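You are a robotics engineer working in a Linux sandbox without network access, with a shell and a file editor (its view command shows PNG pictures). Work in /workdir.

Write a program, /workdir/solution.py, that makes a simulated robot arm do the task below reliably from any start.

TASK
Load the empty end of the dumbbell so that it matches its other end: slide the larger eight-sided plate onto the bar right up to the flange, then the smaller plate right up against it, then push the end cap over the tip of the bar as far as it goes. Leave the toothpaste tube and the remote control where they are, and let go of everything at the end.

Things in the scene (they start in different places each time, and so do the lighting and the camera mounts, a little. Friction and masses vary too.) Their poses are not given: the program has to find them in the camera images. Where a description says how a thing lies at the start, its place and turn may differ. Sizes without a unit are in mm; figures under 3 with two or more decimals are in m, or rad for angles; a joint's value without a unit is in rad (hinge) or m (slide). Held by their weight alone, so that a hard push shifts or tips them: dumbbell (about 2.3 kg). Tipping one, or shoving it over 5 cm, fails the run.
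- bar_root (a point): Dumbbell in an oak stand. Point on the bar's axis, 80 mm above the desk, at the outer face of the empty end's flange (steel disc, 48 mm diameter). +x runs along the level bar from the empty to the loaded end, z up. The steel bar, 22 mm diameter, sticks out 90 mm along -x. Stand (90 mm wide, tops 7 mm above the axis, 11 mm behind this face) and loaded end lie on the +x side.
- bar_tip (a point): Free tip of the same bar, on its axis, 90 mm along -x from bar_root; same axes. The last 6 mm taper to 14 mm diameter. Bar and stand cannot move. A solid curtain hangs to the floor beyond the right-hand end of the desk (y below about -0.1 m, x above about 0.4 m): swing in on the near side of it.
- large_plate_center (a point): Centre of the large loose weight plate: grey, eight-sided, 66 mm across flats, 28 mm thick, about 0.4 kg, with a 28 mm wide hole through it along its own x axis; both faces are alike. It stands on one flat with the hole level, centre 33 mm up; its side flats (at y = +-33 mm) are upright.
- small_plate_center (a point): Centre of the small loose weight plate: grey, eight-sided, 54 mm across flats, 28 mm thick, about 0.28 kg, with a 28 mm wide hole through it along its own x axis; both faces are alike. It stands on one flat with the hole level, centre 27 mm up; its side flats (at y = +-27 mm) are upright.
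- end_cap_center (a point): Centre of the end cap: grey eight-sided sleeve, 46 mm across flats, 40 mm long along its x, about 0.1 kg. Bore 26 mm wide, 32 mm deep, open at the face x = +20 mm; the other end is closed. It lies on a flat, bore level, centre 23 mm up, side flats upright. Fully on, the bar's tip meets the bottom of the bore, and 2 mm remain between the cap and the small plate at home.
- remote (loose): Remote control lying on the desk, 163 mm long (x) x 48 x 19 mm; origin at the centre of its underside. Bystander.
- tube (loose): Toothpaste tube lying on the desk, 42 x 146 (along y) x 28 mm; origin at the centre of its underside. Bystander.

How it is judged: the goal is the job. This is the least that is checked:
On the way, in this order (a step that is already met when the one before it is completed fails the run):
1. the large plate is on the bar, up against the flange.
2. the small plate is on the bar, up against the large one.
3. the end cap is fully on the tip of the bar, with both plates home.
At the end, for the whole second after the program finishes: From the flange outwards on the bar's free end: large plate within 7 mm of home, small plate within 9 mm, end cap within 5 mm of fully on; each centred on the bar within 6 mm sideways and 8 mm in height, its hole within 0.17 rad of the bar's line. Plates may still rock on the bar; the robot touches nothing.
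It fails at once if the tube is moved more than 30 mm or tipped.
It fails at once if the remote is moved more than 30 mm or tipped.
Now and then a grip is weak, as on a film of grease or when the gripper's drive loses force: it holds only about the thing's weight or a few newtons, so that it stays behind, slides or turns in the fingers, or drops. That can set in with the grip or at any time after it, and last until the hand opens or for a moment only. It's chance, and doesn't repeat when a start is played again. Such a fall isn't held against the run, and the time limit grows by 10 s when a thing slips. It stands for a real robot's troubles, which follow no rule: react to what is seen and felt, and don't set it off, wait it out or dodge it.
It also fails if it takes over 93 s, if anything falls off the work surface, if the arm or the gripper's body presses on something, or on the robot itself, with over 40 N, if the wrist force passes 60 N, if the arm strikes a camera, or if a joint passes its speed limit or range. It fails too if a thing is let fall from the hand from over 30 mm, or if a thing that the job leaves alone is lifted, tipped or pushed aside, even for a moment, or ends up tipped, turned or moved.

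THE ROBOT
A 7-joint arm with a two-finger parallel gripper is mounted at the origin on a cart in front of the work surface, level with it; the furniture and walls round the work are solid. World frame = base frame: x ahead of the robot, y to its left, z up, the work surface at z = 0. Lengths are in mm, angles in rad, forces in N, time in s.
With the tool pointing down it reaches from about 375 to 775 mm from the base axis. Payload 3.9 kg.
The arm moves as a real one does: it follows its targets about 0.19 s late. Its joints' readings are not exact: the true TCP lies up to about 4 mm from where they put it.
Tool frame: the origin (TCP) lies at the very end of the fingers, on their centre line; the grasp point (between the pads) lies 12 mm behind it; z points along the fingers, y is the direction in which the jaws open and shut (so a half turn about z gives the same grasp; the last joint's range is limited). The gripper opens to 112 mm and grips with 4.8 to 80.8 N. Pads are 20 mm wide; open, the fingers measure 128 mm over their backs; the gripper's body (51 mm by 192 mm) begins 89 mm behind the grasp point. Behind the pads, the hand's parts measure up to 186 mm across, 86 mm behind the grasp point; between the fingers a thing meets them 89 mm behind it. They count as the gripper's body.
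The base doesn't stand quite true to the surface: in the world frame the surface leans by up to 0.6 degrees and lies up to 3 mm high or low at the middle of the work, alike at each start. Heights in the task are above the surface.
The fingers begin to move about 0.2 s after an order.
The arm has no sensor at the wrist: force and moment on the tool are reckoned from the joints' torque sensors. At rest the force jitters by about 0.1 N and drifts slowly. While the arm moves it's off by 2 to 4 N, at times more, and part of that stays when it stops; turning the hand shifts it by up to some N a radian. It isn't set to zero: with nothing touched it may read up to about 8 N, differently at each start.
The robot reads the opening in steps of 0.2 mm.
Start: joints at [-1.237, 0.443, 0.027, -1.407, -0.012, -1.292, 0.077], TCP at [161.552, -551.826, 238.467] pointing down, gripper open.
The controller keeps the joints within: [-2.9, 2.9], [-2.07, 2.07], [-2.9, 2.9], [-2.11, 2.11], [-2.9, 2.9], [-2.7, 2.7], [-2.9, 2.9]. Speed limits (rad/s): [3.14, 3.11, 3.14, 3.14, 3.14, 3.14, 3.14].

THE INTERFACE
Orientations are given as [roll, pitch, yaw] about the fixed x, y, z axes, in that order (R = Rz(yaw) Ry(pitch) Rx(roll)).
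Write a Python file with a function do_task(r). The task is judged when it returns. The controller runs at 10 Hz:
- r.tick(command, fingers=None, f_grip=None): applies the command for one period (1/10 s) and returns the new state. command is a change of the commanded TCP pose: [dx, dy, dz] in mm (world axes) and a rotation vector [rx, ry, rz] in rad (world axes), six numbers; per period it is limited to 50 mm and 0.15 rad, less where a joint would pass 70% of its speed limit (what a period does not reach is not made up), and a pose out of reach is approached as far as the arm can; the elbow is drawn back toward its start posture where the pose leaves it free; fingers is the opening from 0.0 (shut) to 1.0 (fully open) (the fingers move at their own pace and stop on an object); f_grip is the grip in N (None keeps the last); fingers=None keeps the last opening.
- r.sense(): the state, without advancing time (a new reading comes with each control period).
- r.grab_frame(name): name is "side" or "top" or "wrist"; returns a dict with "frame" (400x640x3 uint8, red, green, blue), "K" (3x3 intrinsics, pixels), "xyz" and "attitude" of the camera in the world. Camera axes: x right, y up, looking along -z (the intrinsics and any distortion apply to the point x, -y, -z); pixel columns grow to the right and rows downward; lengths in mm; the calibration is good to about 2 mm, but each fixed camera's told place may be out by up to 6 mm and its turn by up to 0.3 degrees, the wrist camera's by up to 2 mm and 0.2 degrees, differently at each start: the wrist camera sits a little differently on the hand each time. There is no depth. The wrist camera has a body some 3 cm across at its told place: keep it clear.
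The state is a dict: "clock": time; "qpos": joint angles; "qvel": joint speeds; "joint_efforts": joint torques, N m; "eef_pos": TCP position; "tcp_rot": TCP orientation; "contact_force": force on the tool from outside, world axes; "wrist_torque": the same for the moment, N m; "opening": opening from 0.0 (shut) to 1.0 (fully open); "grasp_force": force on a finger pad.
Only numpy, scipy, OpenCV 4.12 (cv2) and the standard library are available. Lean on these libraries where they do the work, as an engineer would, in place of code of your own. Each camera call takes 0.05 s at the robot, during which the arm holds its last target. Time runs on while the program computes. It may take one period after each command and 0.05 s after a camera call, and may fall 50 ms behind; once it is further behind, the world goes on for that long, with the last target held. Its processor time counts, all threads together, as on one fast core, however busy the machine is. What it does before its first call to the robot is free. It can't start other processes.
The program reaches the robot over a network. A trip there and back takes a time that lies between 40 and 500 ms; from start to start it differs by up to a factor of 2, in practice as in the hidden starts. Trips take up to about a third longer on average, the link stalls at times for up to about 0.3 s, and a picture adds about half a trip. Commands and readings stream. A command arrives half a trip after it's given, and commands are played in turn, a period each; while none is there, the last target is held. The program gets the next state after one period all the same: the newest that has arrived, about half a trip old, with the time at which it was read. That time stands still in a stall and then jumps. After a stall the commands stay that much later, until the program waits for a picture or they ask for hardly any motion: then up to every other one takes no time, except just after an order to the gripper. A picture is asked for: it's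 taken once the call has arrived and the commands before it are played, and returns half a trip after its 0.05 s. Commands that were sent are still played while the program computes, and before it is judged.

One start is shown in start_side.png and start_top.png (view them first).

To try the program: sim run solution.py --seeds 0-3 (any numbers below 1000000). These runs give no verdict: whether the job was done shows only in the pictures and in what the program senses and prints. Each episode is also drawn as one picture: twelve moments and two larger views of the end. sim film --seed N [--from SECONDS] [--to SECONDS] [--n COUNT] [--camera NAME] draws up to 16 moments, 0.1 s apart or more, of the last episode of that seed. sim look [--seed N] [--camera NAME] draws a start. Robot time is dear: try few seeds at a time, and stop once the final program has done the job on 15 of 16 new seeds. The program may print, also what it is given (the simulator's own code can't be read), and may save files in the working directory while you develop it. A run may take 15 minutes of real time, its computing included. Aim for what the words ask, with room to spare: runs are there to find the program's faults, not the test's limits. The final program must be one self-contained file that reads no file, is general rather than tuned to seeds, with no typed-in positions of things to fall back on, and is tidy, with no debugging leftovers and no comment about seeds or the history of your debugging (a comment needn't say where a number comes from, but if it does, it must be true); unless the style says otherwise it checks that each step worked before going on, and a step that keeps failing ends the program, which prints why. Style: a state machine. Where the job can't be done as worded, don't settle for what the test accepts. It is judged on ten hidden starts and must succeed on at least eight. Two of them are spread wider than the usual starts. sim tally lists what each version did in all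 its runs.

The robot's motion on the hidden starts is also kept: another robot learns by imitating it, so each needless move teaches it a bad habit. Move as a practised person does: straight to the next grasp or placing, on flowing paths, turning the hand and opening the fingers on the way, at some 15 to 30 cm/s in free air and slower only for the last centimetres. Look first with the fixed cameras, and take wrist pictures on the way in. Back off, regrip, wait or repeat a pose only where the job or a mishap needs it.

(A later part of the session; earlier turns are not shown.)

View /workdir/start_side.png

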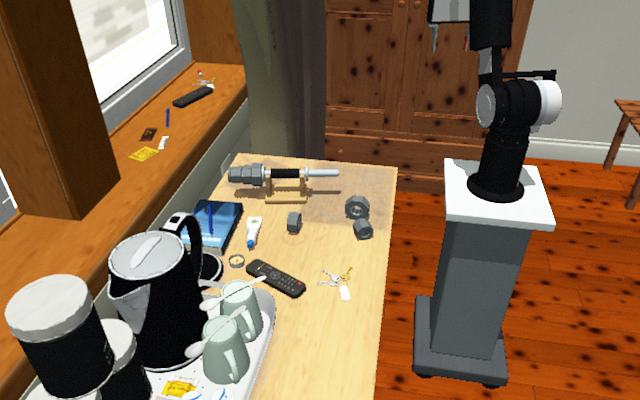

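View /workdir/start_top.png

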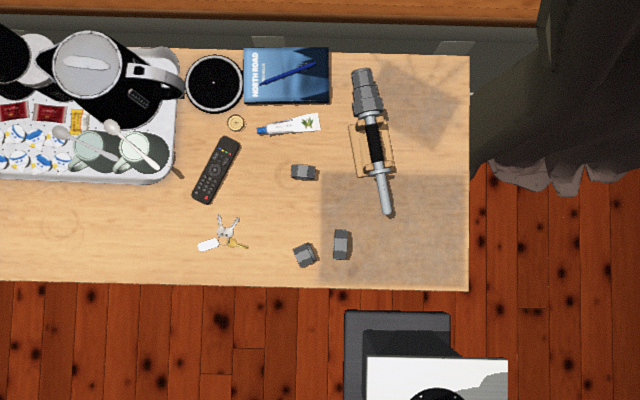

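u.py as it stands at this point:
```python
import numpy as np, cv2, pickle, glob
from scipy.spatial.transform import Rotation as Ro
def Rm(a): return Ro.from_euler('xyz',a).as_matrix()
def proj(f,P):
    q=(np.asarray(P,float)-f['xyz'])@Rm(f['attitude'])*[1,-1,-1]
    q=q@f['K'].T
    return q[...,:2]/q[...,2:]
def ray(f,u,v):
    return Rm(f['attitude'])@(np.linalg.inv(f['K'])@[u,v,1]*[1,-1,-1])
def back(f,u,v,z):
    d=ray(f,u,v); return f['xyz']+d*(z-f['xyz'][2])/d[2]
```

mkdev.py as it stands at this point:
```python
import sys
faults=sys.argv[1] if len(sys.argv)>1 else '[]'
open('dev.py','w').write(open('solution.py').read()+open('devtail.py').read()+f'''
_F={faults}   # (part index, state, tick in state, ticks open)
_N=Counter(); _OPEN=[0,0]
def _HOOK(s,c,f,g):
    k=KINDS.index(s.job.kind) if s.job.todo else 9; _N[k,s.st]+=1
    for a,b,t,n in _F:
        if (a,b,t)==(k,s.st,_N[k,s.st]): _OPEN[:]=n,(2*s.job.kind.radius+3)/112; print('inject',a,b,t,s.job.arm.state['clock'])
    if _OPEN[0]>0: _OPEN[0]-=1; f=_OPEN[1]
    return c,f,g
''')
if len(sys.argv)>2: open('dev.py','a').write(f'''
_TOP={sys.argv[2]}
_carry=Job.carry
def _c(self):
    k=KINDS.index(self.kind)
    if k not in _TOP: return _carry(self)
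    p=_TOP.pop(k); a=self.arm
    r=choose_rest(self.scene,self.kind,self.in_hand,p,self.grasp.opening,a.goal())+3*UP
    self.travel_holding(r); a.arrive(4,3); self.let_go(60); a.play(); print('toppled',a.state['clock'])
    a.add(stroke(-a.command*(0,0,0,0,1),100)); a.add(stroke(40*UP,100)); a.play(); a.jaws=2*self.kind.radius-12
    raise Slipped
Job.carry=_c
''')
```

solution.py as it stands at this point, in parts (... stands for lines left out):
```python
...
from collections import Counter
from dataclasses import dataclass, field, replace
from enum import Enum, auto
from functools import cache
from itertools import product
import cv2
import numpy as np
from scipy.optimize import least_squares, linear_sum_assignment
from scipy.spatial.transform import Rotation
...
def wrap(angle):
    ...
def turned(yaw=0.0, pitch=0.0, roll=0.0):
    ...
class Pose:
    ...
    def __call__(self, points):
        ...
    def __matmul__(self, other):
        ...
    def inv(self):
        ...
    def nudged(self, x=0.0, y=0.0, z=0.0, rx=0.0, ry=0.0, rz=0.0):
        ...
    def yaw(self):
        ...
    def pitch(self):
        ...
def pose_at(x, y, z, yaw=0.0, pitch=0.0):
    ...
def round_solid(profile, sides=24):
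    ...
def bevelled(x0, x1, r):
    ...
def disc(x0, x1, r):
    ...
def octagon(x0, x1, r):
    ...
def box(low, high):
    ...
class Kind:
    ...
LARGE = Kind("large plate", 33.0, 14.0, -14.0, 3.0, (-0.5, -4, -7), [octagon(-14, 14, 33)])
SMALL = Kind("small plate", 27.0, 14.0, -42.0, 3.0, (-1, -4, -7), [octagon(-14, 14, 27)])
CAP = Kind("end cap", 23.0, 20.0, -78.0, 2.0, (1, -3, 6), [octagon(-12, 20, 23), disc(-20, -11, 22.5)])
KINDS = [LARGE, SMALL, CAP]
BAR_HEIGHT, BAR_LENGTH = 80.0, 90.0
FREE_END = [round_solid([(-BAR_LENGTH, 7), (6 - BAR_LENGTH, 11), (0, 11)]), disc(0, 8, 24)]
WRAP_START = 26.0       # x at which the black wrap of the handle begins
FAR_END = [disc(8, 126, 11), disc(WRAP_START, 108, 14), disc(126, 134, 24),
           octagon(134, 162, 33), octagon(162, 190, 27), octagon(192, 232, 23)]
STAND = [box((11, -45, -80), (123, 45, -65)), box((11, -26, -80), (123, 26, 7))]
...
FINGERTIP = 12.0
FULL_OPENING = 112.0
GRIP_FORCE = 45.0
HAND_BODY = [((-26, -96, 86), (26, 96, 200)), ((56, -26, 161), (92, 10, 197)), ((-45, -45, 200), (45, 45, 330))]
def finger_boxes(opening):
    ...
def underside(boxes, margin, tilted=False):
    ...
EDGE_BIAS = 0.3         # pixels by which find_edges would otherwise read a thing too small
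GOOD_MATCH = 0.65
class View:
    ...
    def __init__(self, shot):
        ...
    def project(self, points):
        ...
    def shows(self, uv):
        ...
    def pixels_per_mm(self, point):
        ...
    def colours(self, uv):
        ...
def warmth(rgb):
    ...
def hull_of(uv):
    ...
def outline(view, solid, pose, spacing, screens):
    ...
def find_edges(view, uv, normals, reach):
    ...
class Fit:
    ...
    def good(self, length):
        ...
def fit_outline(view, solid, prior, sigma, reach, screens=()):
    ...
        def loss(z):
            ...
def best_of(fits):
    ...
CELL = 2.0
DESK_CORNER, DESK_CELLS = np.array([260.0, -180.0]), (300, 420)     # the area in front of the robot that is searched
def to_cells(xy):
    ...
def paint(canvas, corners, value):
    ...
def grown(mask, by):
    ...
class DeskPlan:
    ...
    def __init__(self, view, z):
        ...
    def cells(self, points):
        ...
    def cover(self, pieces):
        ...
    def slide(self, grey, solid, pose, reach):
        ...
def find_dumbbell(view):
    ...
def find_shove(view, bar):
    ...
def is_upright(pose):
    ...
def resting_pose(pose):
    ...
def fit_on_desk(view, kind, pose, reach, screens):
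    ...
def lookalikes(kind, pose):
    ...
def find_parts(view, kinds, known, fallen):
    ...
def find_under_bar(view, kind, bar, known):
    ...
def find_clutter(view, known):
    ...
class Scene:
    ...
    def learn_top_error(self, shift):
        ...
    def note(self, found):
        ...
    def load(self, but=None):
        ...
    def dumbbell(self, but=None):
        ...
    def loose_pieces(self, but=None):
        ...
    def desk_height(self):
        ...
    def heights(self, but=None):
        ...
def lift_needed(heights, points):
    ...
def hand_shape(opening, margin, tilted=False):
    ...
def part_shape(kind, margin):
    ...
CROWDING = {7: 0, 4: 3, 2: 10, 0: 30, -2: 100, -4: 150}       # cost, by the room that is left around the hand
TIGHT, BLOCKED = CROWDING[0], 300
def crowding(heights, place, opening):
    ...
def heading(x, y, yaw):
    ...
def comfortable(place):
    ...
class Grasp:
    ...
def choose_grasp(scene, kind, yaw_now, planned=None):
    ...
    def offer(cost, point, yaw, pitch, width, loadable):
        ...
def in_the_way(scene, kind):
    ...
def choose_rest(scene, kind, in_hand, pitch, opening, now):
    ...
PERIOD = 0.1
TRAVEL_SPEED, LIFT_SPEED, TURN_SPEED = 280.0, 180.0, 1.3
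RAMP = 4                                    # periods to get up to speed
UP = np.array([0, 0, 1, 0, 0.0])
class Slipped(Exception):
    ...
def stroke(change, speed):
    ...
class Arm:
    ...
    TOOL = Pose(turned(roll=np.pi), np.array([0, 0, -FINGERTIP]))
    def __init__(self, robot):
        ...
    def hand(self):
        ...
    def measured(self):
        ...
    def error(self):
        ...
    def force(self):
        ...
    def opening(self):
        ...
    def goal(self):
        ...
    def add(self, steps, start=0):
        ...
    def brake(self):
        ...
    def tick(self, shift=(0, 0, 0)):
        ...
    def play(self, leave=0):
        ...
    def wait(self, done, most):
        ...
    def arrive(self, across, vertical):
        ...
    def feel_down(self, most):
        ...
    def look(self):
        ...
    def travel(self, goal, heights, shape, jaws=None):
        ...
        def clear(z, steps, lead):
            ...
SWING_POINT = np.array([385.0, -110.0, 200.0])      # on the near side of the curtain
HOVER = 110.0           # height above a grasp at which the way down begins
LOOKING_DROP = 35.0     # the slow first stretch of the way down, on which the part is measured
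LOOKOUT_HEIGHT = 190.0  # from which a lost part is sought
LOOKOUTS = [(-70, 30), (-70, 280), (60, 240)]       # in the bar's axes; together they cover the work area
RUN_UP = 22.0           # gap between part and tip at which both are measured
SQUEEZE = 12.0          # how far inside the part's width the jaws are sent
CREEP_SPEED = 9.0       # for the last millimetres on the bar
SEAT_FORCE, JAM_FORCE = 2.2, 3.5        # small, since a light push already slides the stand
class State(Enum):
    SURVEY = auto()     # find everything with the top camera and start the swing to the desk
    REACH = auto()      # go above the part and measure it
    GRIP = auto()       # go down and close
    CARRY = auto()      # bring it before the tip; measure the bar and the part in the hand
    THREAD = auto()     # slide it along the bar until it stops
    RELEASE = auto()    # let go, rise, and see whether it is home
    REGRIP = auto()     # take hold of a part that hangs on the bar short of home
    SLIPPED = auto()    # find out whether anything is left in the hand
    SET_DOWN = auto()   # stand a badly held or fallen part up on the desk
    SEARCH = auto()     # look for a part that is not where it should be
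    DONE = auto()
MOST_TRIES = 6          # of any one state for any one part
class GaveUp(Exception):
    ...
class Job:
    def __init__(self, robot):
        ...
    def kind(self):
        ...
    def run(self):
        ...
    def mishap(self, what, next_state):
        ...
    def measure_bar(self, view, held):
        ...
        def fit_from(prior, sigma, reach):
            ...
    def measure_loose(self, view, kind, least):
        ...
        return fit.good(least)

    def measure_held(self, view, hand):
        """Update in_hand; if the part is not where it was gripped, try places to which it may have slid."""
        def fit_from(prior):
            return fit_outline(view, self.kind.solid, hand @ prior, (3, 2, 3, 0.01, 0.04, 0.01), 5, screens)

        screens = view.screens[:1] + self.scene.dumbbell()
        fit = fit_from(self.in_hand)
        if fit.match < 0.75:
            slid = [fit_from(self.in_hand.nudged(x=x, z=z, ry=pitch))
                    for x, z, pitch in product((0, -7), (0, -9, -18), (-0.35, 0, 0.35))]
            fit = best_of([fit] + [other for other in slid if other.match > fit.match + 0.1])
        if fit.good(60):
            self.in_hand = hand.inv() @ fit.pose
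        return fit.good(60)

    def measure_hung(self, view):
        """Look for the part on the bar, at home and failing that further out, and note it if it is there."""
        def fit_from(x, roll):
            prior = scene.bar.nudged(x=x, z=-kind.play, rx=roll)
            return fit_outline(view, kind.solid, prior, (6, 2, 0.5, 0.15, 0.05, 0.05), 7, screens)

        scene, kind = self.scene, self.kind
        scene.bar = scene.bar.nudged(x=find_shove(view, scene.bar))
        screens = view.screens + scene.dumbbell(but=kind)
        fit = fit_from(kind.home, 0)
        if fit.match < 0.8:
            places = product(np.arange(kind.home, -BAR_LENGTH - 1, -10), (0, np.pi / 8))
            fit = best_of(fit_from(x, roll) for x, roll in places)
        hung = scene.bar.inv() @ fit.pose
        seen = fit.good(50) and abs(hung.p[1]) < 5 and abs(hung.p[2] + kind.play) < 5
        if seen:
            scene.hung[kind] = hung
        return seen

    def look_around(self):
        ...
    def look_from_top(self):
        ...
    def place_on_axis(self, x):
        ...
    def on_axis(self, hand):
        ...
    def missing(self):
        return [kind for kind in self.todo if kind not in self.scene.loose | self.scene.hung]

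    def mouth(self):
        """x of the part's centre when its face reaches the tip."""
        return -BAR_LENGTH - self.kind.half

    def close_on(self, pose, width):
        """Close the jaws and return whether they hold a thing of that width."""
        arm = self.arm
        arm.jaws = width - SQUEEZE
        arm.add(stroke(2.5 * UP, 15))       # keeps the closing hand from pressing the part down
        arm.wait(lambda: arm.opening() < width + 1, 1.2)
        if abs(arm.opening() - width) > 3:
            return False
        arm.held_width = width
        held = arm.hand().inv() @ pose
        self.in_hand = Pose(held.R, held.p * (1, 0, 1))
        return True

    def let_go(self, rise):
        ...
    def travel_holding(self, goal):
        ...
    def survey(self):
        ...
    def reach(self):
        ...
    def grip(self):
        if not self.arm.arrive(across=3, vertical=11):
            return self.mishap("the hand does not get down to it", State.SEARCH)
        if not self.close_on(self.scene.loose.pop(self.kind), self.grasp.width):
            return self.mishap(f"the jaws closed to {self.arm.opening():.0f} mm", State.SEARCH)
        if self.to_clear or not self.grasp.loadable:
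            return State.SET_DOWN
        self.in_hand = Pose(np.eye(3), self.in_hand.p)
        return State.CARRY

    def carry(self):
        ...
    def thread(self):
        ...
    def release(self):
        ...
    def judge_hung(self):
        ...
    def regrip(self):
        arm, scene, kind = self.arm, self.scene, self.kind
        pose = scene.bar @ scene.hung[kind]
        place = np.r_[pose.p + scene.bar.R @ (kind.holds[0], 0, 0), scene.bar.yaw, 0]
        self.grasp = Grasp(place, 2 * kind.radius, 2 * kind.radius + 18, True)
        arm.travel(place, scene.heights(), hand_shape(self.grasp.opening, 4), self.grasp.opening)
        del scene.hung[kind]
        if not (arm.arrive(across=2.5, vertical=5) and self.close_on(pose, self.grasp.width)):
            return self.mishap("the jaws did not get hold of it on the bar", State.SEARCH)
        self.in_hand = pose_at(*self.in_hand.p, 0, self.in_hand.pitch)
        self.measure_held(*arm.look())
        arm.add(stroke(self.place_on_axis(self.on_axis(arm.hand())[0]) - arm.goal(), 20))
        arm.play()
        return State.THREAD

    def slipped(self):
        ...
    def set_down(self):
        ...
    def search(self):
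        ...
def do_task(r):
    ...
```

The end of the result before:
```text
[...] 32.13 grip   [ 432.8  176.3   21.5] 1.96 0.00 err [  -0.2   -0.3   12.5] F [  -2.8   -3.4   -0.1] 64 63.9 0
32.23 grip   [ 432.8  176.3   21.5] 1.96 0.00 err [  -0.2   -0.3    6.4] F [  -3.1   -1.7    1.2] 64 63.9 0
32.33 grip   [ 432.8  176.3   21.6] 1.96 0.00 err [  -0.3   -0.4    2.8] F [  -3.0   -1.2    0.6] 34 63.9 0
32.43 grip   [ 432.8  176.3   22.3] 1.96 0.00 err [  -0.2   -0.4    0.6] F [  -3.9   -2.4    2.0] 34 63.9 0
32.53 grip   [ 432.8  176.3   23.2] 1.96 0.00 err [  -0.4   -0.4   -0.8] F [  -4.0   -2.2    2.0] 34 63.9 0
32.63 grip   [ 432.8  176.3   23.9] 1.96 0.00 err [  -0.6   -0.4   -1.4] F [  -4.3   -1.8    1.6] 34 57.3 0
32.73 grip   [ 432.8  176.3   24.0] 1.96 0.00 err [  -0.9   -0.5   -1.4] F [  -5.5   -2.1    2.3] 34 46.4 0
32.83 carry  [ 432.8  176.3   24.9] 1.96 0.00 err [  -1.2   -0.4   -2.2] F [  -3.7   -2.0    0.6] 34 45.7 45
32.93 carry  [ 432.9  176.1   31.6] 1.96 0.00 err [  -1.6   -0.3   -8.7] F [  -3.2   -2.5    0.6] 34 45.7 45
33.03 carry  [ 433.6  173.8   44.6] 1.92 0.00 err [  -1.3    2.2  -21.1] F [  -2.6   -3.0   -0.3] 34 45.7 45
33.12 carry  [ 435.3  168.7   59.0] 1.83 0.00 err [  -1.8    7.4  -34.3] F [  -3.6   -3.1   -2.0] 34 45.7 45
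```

```bash
cd /workdir && cat > gp.py <<'E'
import pickle,glob,os,sys,numpy as np
from u import Rm
fs=sorted(glob.glob('data/r_*.pkl'),key=os.path.getmtime)[-int(sys.argv[1]):]
for f in fs:
    try: L=pickle.load(open(f,'rb'))
    except Exception as e: continue
    T=L['ticks']
    for i in range(5,len(T)-8):
        if T[i][3]['grasp_force']>10 and T[i-1][3]['grasp_force']<=10:
            w=T[i-3:i+6]; F0=T[i-3][3]['contact_force'][2]
            z=[(t[3]['eef_pos']+Rm(t[3]['tcp_rot'])@[0,0,-12])[2] for t in w]
            print(f[7:13],f"{T[i][3]['clock']:5.1f} w{T[i][3]['opening']*112:3.0f}",'F',' '.join(f"{t[3]['contact_force'][2]-F0:4.0f}" for t in w[2:]),' z',' '.join(f"{a-z[3]:5.1f}" for a in z[:8]),' cmd',' '.join(f"{t[1][2]-z[3]:5.1f}" for t in w[:7]))
E
python3 gp.py 16
```

```text
416.39   5.6 w 40 F   -0   -1   -1   -2   -1   -2   -0  z  -0.3  -0.8  -0.9   0.0   0.9   1.6   2.0   2.1  cmd  -0.4   0.5   1.2   1.3   1.3   1.3   1.4
416.39  12.5 w 66 F    1   -2   -5   -5   -6   -7  -10  z   0.6   0.0  -0.0   0.0   0.2   1.1   2.2   4.1  cmd  -0.4   0.6   1.3   1.4   2.1   8.0  20.1
416.39  19.8 w 54 F    0    6   11   13   -5   -6   -6  z   0.6   0.1   0.0   0.0  -0.0  -0.0   0.2   5.0  cmd  -0.5   0.5   1.1   1.2   2.1   8.6  21.2
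416.39  28.4 w 46 F   -0   -0   -0   -0   -1   -4   -3  z   0.4  -0.0  -0.0   0.0  -0.0  -0.0  -0.0   2.6  cmd  -0.8   0.2   0.9   1.0   1.6   6.3  17.0
406.34   6.0 w 66 F   -0   -4   -4   -4   -4   -6   -4  z   0.4  -0.1  -0.0   0.0   0.1   0.8   1.8   6.7  cmd  -0.6   0.4   1.1   1.2   2.3  10.3  24.9
406.34  14.6 w 54 F   -0   -2   -4   -4   -5   -6   -5  z   0.4  -0.1  -0.0   0.0   0.0   0.3   1.4   3.7  cmd  -0.6   0.4   1.0   1.1   1.8   7.3  19.2
406.34  22.6 w 46 F    0   -0   -1   -1   -1   -3   -1  z   0.3  -0.1  -0.1   0.0   0.1   0.5   1.3   4.5  cmd  -0.7   0.3   1.0   1.1   1.8   7.5  20.0
398.32   5.6 w 66 F   -0   -6   -6   -6   -7   -7   -6  z   0.7  -0.3  -0.6   0.0   0.7   1.4   2.3   3.9  cmd  -0.3   0.7   1.3   1.4   2.1   7.4  19.3
398.32  14.2 w 54 F    0    1    5    6   -0   -4   -4  z   0.3   0.1   0.0   0.0  -0.0  -0.0  -0.0   3.3  cmd  -0.3   0.6   1.3   1.4   2.5  10.8  26.2
398.32  23.6 w 46 F    1   -1   -1   -2   -3   -2   -3  z  -0.9  -1.5  -1.0   0.0   0.8   1.5   2.2   3.2  cmd  -0.8   0.2   0.9   1.0   1.6   7.0  19.0
417.63   5.8 w 66 F   -1   -5   -4   -5   -5   -5   -5  z   0.4  -0.5  -0.6   0.0   0.8   1.5   2.5   6.1  cmd  -0.4   0.6   1.2   1.3   2.4   9.9  23.3
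417.63  13.0 w 54 F    1   -1   -1   -1   -1   -3   -2  z   0.4  -0.1  -0.0   0.0   0.0   0.4   1.4   5.9  cmd  -0.6   0.4   1.1   1.2   2.3  10.8  26.7
417.63  21.9 w 46 F    0    1    1    1    1    1   -1  z   1.5   1.5   0.0   0.0   0.1   0.0   0.0   0.1  cmd  -0.7   0.3   1.0   1.1   1.8   7.2  19.5
394.85   6.0 w 66 F    1   -3   -4   -4   -4   -5   -7  z   0.7   0.1  -0.0   0.0   0.5   1.6   2.6   3.8  cmd  -0.1   0.8   1.5   1.6   2.2   7.1  18.1
394.85  14.4 w 54 F    1   -1   -2   -2   -2   -2   -3  z   0.2  -0.1  -0.0   0.0   0.0   0.1   0.1   3.8  cmd  -0.7   0.3   0.9   1.0   1.7   7.4  19.7
394.85  22.5 w 46 F    0   12   13   11   -2   -3   -1  z   1.6   0.8   0.2   0.0   0.0   0.0   0.2   5.3  cmd   0.6   1.5   2.2   2.3   3.2  10.1  23.6
393.68   6.1 w 66 F    1    0   -4   -4   -5   -7   -6  z   1.0   0.2   0.0   0.0   0.4   1.4   2.2   3.1  cmd  -0.2   0.8   1.5   1.6   2.2   7.5  19.3
393.68  15.5 w 54 F    0   -1   -2   -2   -2   -5   -3  z   0.8   0.1  -0.0   0.0   0.1   1.1   1.9   2.9  cmd  -0.3   0.6   1.3   1.4   2.0   7.3  19.1
393.68  24.3 w 46 F   -1   15   14   13   -2   -3   -2  z   1.5   0.8   0.2   0.0  -0.0   0.0   0.1   3.0  cmd   0.3   1.3   2.0   2.1   2.7   7.9  19.5
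391.19   6.1 w 66 F   -0   -4   -4   -4   -4   -6   -5  z   0.1  -0.3  -0.5   0.0   0.9   1.8   2.6   4.7  cmd  -0.2   0.8   1.4   1.5   2.6  10.3  24.2
391.19  15.2 w 54 F   -0   17   14   10   -4   -6   -3  z   1.9   1.0   0.2   0.0  -0.0   0.0   0.1   3.3  cmd   0.7   1.7   2.4   2.5   3.1   8.4  20.2
391.19  23.6 w 46 F    0    5    9   14    1   -3   -2  z   0.8   0.3   0.1   0.0  -0.0  -0.0  -0.0   2.4  cmd  -0.3   0.6   1.3   1.4   2.1   7.8  20.3
414.61   6.0 w 66 F    0   -1   -4   -4   -4   -6   -7  z   0.5  -0.0  -0.0   0.0  -0.0   0.6   1.7   3.3  cmd  -0.5   0.5   1.1   1.2   1.9   7.3  19.5
414.61  15.1 w 54 F    1    6   14   21   15   -3   -2  z   1.2   1.2   0.0   0.0  -0.0  -0.1  -0.1   0.7  cmd  -0.2   0.8   1.4   1.5   2.6  11.0  26.8
414.61  23.6 w 46 F    0    6    4   -2   -1    0   -2  z   2.2   1.2   0.2   0.0   0.0   0.1   2.4   8.5  cmd   1.4   2.4   3.0   3.1   4.0  10.6  23.3
397.44   6.4 w 66 F    1   -4   -4   -5   -4   -6   -4  z   0.2  -0.8  -0.9   0.0   1.0   1.5   2.3   4.8  cmd  -0.5   0.5   1.1   1.2   2.3  10.1  24.1
397.44  15.1 w 54 F   -0   -2   -4   -4   -4   -5   -7  z   0.4  -0.1  -0.1   0.0   0.0   0.1   0.5   2.7  cmd  -0.6   0.3   1.0   1.1   1.8   7.2  19.4
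397.44  24.1 w 46 F    1    3    7   10   -0   -2   -2  z   0.7   0.2   0.1   0.0  -0.0  -0.0   0.0   3.2  cmd  -0.4   0.6   1.2   1.3   2.2   8.9  21.9
425.87   5.7 w 28 F   -2   -3   -3   -2   -3   -2   -1  z   0.4  -0.3  -0.3   0.0   0.9   1.6   1.6   1.7  cmd  -0.5   0.5   1.2   1.2   1.3   1.3   1.4
425.87  12.4 w 66 F    0    6    9   11    9   -6   -3  z   0.6   0.1   0.0   0.0   0.0  -0.0  -0.0   1.8  cmd  -0.5   0.5   1.2   1.3   1.9   7.3  19.4
425.87  21.1 w 54 F    0   -2   -2   -1   -3   -4   -2  z   0.2  -0.2  -0.1   0.0   0.1   0.2   1.2   8.3  cmd  -0.7   0.3   0.9   1.0   2.2  10.8  27.0
425.87  29.5 w 46 F    0   -1   -1   -1   -2   -3   -1  z   0.4  -0.3  -0.5   0.0   1.1   1.9   2.6   3.9  cmd  -0.2   0.8   1.5   1.6   2.2   7.6  19.6
423.79   6.4 w 66 F    1    1   -1   -2   -2   -4   -3  z   0.8   0.1  -0.0   0.0   0.4   1.3   2.1   3.3  cmd  -0.3   0.7   1.4   1.5   2.1   7.5  19.6
423.79  12.6 w 66 F   -0   -2   -3   -3   -4   -5   -3  z   0.4  -0.1  -0.1   0.0   0.1   0.1   0.4   4.9  cmd  -0.7   0.3   0.9   1.0   2.1   9.9  24.0
423.79  24.1 w 54 F    1   -1   -2   -2    1   -0    1  z   3.9   1.4   0.3   0.0   0.6   1.8   2.8   3.7  cmd  -0.1   0.6   1.5   2.2   3.0   8.3  20.4
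423.79  34.0 w 54 F    1    3   -3   -3   -4   -5   -4  z   3.9   1.1   0.3   0.0   0.2   1.2   2.3   3.1  cmd  -0.4   0.3   1.2   1.9   2.7   8.1  20.1
423.79  45.1 w 46 F    0    1    0    1   -0   -2   -3  z   2.4   1.1   0.3   0.0   0.8   2.1   3.9   8.7  cmd   1.3   2.3   3.0   3.1   3.9  10.5  23.1
423.79  51.8 w 46 F    0    0    0   -0   -2   -3   -1  z   0.5  -0.0   0.0   0.0   0.0  -0.0   0.4   5.0  cmd  -0.6   0.4   1.0   1.1   2.0   8.8  21.8
416.28   6.4 w 66 F    0   -4   -4   -5   -4   -4   -4  z   0.6  -0.4  -0.7   0.0   1.1   1.9   3.7   9.1  cmd  -0.1   0.8   1.5   1.6   3.0  11.1  19.2
416.28  15.5 w 66 F   -0   -1   -2   -2   -0   -5   -4  z   0.2  -0.3  -0.1   0.0   0.0   0.1   0.2   4.2  cmd  -0.6   0.3   1.0   1.1   2.3  11.0  24.4
416.28  22.6 w 66 F   -0   14   10    6   -4   -5   -4  z   2.5   1.4   0.4   0.0   0.1   0.1   0.1   3.7  cmd   1.6   2.6   3.3   3.4   4.0   9.3  21.1
416.28  31.7 w 54 F   -1    1    1   -0   -5   -5   -4  z   0.5  -0.0  -0.0   0.0  -0.0   0.0   0.5   6.3  cmd  -0.4   0.6   1.2   1.3   2.5  11.0  27.2
416.28  39.0 w 55 F    1    0    0   -0   -1   -2   -3  z   0.4   0.1   0.0   0.0   0.0   0.0   0.0   0.0  cmd  -0.4   0.5   1.2   1.3   1.3   1.3   1.3
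416.28  44.0 w 54 F   -1    1    1    1    2    2   -2  z   0.2   0.0   0.0   0.0   0.0   0.0   0.0  -0.0  cmd  -0.3   0.6   1.3   1.4   1.5   2.2   2.9
416.28  49.2 w 46 F    1    3    8    9   -1   -2   -1  z   0.8   0.3   0.1   0.0  -0.0  -0.0   0.3   5.8  cmd  -0.1   0.9   1.5   1.6   3.3  14.0  24.8
416.28  66.8 w 46 F   -0   -2   -2   -2    0   -4   -4  z   0.1  -0.5  -0.3   0.0   0.4   0.7  -0.1   3.0  cmd  -0.6   0.4   1.0   1.1   2.4  11.4  25.9
416.28  76.5 w 46 F    1   -0    1    1   -0    1    1  z   3.0   1.1  -0.5   0.0   1.8   3.4   5.6  12.3  cmd   2.8   3.7   4.4   4.5   5.7  14.3  30.8
399.20   6.4 w 66 F    2   -4   -4   -5   -5   -4   -6  z   0.1  -0.8  -0.8   0.0   0.6   1.4   2.3   6.1  cmd  -0.6   0.4   1.1   1.1   2.2  10.0  24.1
399.20  10.9 w 66 F   -1    1    1    1    2    3    3  z   0.5   0.3   0.1   0.0  -0.0   0.0   0.0   0.0  cmd  -0.6  -0.7  -0.8  -0.8  -0.8  -0.7  -0.7
399.20  15.2 w 67 F   -0   -2    0    1    2    4    5  z   0.2   0.1   0.1   0.0  -0.0  -0.1  -0.1  -0.1  cmd  -0.7   0.3   1.0   1.1   1.1   1.1   1.1
399.20  22.4 w 54 F   -0    1    2    3   -2   -2   -2  z   0.3   0.0  -0.0   0.0  -0.0  -0.0   0.1   4.0  cmd  -0.6   0.4   1.0   1.1   2.5  10.6  18.7
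399.20  31.8 w 54 F   -1   -2   -2   -1   -5   -4   -4  z   0.1  -0.2  -0.0   0.0   0.0   0.0   0.4   5.4  cmd  -0.9   0.1   0.8   0.9   2.3  12.4  29.8
399.20  38.7 w 54 F    1   -1   -3   -3   -3   -4   -3  z   0.2  -0.1  -0.1   0.0   0.0   0.1   0.2   5.1  cmd  -0.7   0.3   0.9   1.0   2.2  10.8  27.0
399.20  48.1 w 46 F    0   17   10    1   -3   -2    1  z   1.7   0.9   0.2   0.0   0.0   0.1   1.9   8.9  cmd   0.8   1.7   2.4   2.5   4.0  13.3  22.6
399.20  58.1 w 46 F   -0    2    2   10   -1   -1   -0  z   0.4   0.0   0.0   0.0   0.0  -0.0   0.1   4.1  cmd  -0.6   0.4   1.0   1.1   2.4  11.6  26.4
399.20  64.4 w 46 F    0   10   20   14   -0   -1    2  z   0.9   0.5   0.1   0.0  -0.0  -0.0   0.2   5.7  cmd  -0.1   0.9   1.6   1.7   2.6   9.3  22.2
419.68   6.9 w 66 F   -0   -4   -4   -4   -4   -7   -6  z   0.3  -0.5  -0.7   0.0   1.0   1.8   2.4   4.0  cmd  -0.4   0.6   1.3   1.4   2.0   7.4  19.5
419.68  15.4 w 66 F   -0   -1   -1   -1    3   -2   -5  z   0.4   0.0   0.0   0.0   0.0   0.0  -0.0   0.1  cmd  -0.6   0.3   1.0   1.1   1.1   1.4   1.8
419.68  23.2 w 66 F   -0   -3   -4   -4   -6   -6   -5  z   0.0  -0.4  -0.1   0.0   0.3   0.6   0.4   5.2  cmd  -0.9   0.1   0.8   0.8   1.9   9.9  24.6
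419.68  29.6 w 66 F   -1   -5   -5   -5   -6   -6   -6  z   0.4  -0.1  -0.1   0.0   0.1   0.8   1.7   4.5  cmd  -0.6   0.4   1.0   1.1   1.8   7.2  19.3
419.68  38.6 w 54 F   -0   -4   -4   -4   -5   -6   -7  z   0.2  -0.1  -0.1   0.0   0.1   0.1   0.6   6.9  cmd  -0.7   0.3   0.9   1.0   2.2  10.8  27.0
419.68  46.9 w 46 F    0   -1   -1   -0   -1   -1   -2  z   0.3  -0.1  -0.0   0.0   0.0   0.3   1.2   3.6  cmd  -0.6   0.4   1.1   1.2   1.8   7.0  18.7
419.68  47.4 w 46 F   -1   -1   -2   -1   -2   -2   -2  z -13.1 -12.2  -9.9   0.0  15.9  35.1  52.8  69.8  cmd  -6.4   5.3  21.5  38.4  55.3  72.2  88.5
419.68  55.2 w 46 F    0    0    0    0    4    0   -2  z   0.3   0.0  -0.0   0.0   0.0   0.0  -0.0  -0.0  cmd  -0.6   0.4   1.0   1.1   1.1   1.2   1.3
419.68  63.5 w 46 F    1   -1   -1   -1   -2   -2   -1  z  -0.1  -0.5  -0.3   0.0   0.4   0.8   1.1   6.8  cmd  -1.1  -0.1   0.6   0.7   1.9  11.0  25.4
419.68  73.5 w 46 F   -1   -2   -2   -2   -2   -2   -1  z   2.3   0.4  -0.9   0.0   1.8   3.2   5.4  11.2  cmd   2.2   3.2   3.8   3.9   4.8  11.3  23.7
383.75   5.9 w 66 F    1   -4   -3   -3   -4   -6   -8  z   0.2  -0.6  -0.7   0.0   0.7   1.4   2.4   6.6  cmd  -0.6   0.4   1.0   1.1   2.2  10.0  24.1
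383.75  12.2 w 66 F    0   -3   -4   -5   -5   -7   -4  z   0.2  -0.1  -0.0   0.0   0.1   0.1   0.3   5.4  cmd  -0.6   0.3   1.0   1.1   1.9   8.5  22.5
383.75  21.8 w 54 F    0    5   10   14   -3   -4   -2  z   0.8   0.4   0.1   0.0   0.0   0.0   0.1   3.8  cmd  -0.1   0.9   1.6   1.7   2.6   9.6  23.5
383.75  26.2 w 55 F   -0    1    2    1    1    2    2  z   0.0   0.1   0.0   0.0  -0.0  -0.1  -0.1  -0.2  cmd  -0.7  -0.7  -0.7  -0.7  -0.7  -0.7  -0.7
383.75  28.9 w 55 F   -1   -1   -2   -3   -3   -4   -4  z   0.2  -0.0  -0.0   0.0   0.0   0.0   0.1   0.1  cmd  -0.6   0.3   1.0   1.1   1.1   1.1   1.1
383.75  35.3 w 46 F    0    3    6    8   -0   -1   -1  z   0.3   0.0  -0.0   0.0  -0.0  -0.1   0.0   3.8  cmd  -0.5   0.5   1.1   1.2   1.9   7.6  20.1
421.34   6.1 w 66 F   -1   -6   -6   -6   -6   -6   -7  z   0.3  -0.7  -0.7   0.0   0.7   1.3   2.3   4.1  cmd  -0.5   0.5   1.2   1.3   1.9   7.3  19.4
421.34  14.8 w 54 F    0    4    9   14   -2   -3   -3  z   0.6   0.2   0.0   0.0  -0.0  -0.0   0.1   3.7  cmd  -0.3   0.7   1.3   1.4   2.1   7.5  19.5
421.34  24.5 w 40 F    0   -1   -1   -1   -2   -1   -3  z   0.4  -0.1  -0.1   0.0   0.4   1.2   1.6   1.7  cmd  -0.4   0.5   1.2   1.3   1.3   1.3   1.4
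421.34  32.8 w 46 F    0   -1   -1   -2   -4   -2   -4  z  -0.2  -0.2  -0.1   0.0   0.2   0.8   2.0   8.8  cmd   0.6   1.2   1.3   2.2   8.9  21.9  36.3
```

```bash
cd /workdir && python3 - <<'E'
s=open('solution.py').read()
def rep(a,b):
    global s
    assert s.count(a)==1,a
    s=s.replace(a,b)
rep("screens = view.screens[:1] + self.scene.dumbbell()\n","screens = view.screens[:1] + self.scene.dumbbell() + self.scene.loose_pieces()\n")
rep("screens = view.screens + scene.dumbbell(but=kind)\n","screens = view.screens + scene.dumbbell(but=kind) + scene.loose_pieces()\n")
rep("seen = fit.good(50) and abs(hung","seen = fit.good(35) and abs(hung")
rep('''    def close_on(self, pose, width):
        """Close the jaws and return whether they hold a thing of that width."""''','''    def close_on(self, pose, width, rise):
        """Close the jaws and return whether they hold a thing of that width.

        The hand rises a little meanwhile, which keeps it from pressing the part down.
        """''')
rep("arm.add(stroke(2.5 * UP, 15))       # keeps the closing hand from pressing the part down\n","arm.add(stroke(rise * UP, 22))\n")
rep("self.close_on(self.scene.loose.pop(self.kind), self.grasp.width):","self.close_on(self.scene.loose.pop(self.kind), self.grasp.width, rise=6):")
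rep("self.close_on(pose, self.grasp.width)):","self.close_on(pose, self.grasp.width, rise=kind.play)):")
open('solution.py','w').write(s)
E
python3 mkdev.py "[]" && sim run dev.py --seeds 1000-1001 | grep -v drawn; python3 gp.py 2
```

```text
seed 1000: ran (33.47 s, 0.34 s of it while the program computed)
  peaks (forces smoothed over 0.04 s; joint_speed as a share of its limit): {'wrist_N': 14.46, 'joint_speed': 0.5}
  printed:
    DONE 32.1
    log 386.75
seed 1001: ran (37.79 s, 0.43 s of it while the program computed)
  peaks (forces smoothed over 0.04 s; joint_speed as a share of its limit): {'wrist_N': 7.13, 'joint_speed': 0.37}
  printed:
    DONE 36.5
    log 421.34
2 run
386.75   6.0 w 66 F   -0   -4   -4   -4   -5   -5   -4  z   0.2  -0.4  -0.4   0.0   1.1   2.0   3.6  10.3  cmd  -0.2   1.6   3.5   4.5   5.6  13.0  25.8
386.75  15.1 w 54 F   -0    7    2   -5   -6   -6   -5  z   1.0   0.4   0.1   0.0   0.0   0.2   2.6  10.6  cmd   0.4   2.3   4.1   5.1   6.4  14.4  29.1
386.75  25.5 w 46 F    1   -1   -0   -1   -2   -3   -3  z  -0.7  -1.5  -1.2   0.0   0.9   1.8   2.9   9.2  cmd  -0.8   1.1   2.9   3.9   4.9  11.4  23.8
421.34   6.1 w 66 F   -1   -7   -6   -6   -7   -5   -7  z  -0.2  -1.1  -0.9   0.0   1.1   2.0   3.0   7.2  cmd  -0.6   1.3   3.1   4.1   4.9  10.1  21.9
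421.34  14.8 w 54 F    0    4   -2   -3   -4   -3   -3  z   0.5   0.2   0.0   0.0   0.1   1.3   3.8  10.3  cmd  -0.0   1.9   3.7   4.7   5.5  10.7  22.4
421.34  23.4 w 40 F    1   -0   -1   -0   -0   -0   -0  z   0.2  -0.2  -0.1   0.0   1.0   1.8   2.2   3.7  cmd  -0.2   1.7   3.5   4.5   4.7   4.7   4.8
421.34  31.5 w 46 F    0   -1   -2   -2   -3   -3   -3  z   0.1  -0.2  -0.1   0.0   0.1   0.8   4.7   6.9  cmd  -0.5   1.4   3.3   4.3   5.6  14.2  30.7
```

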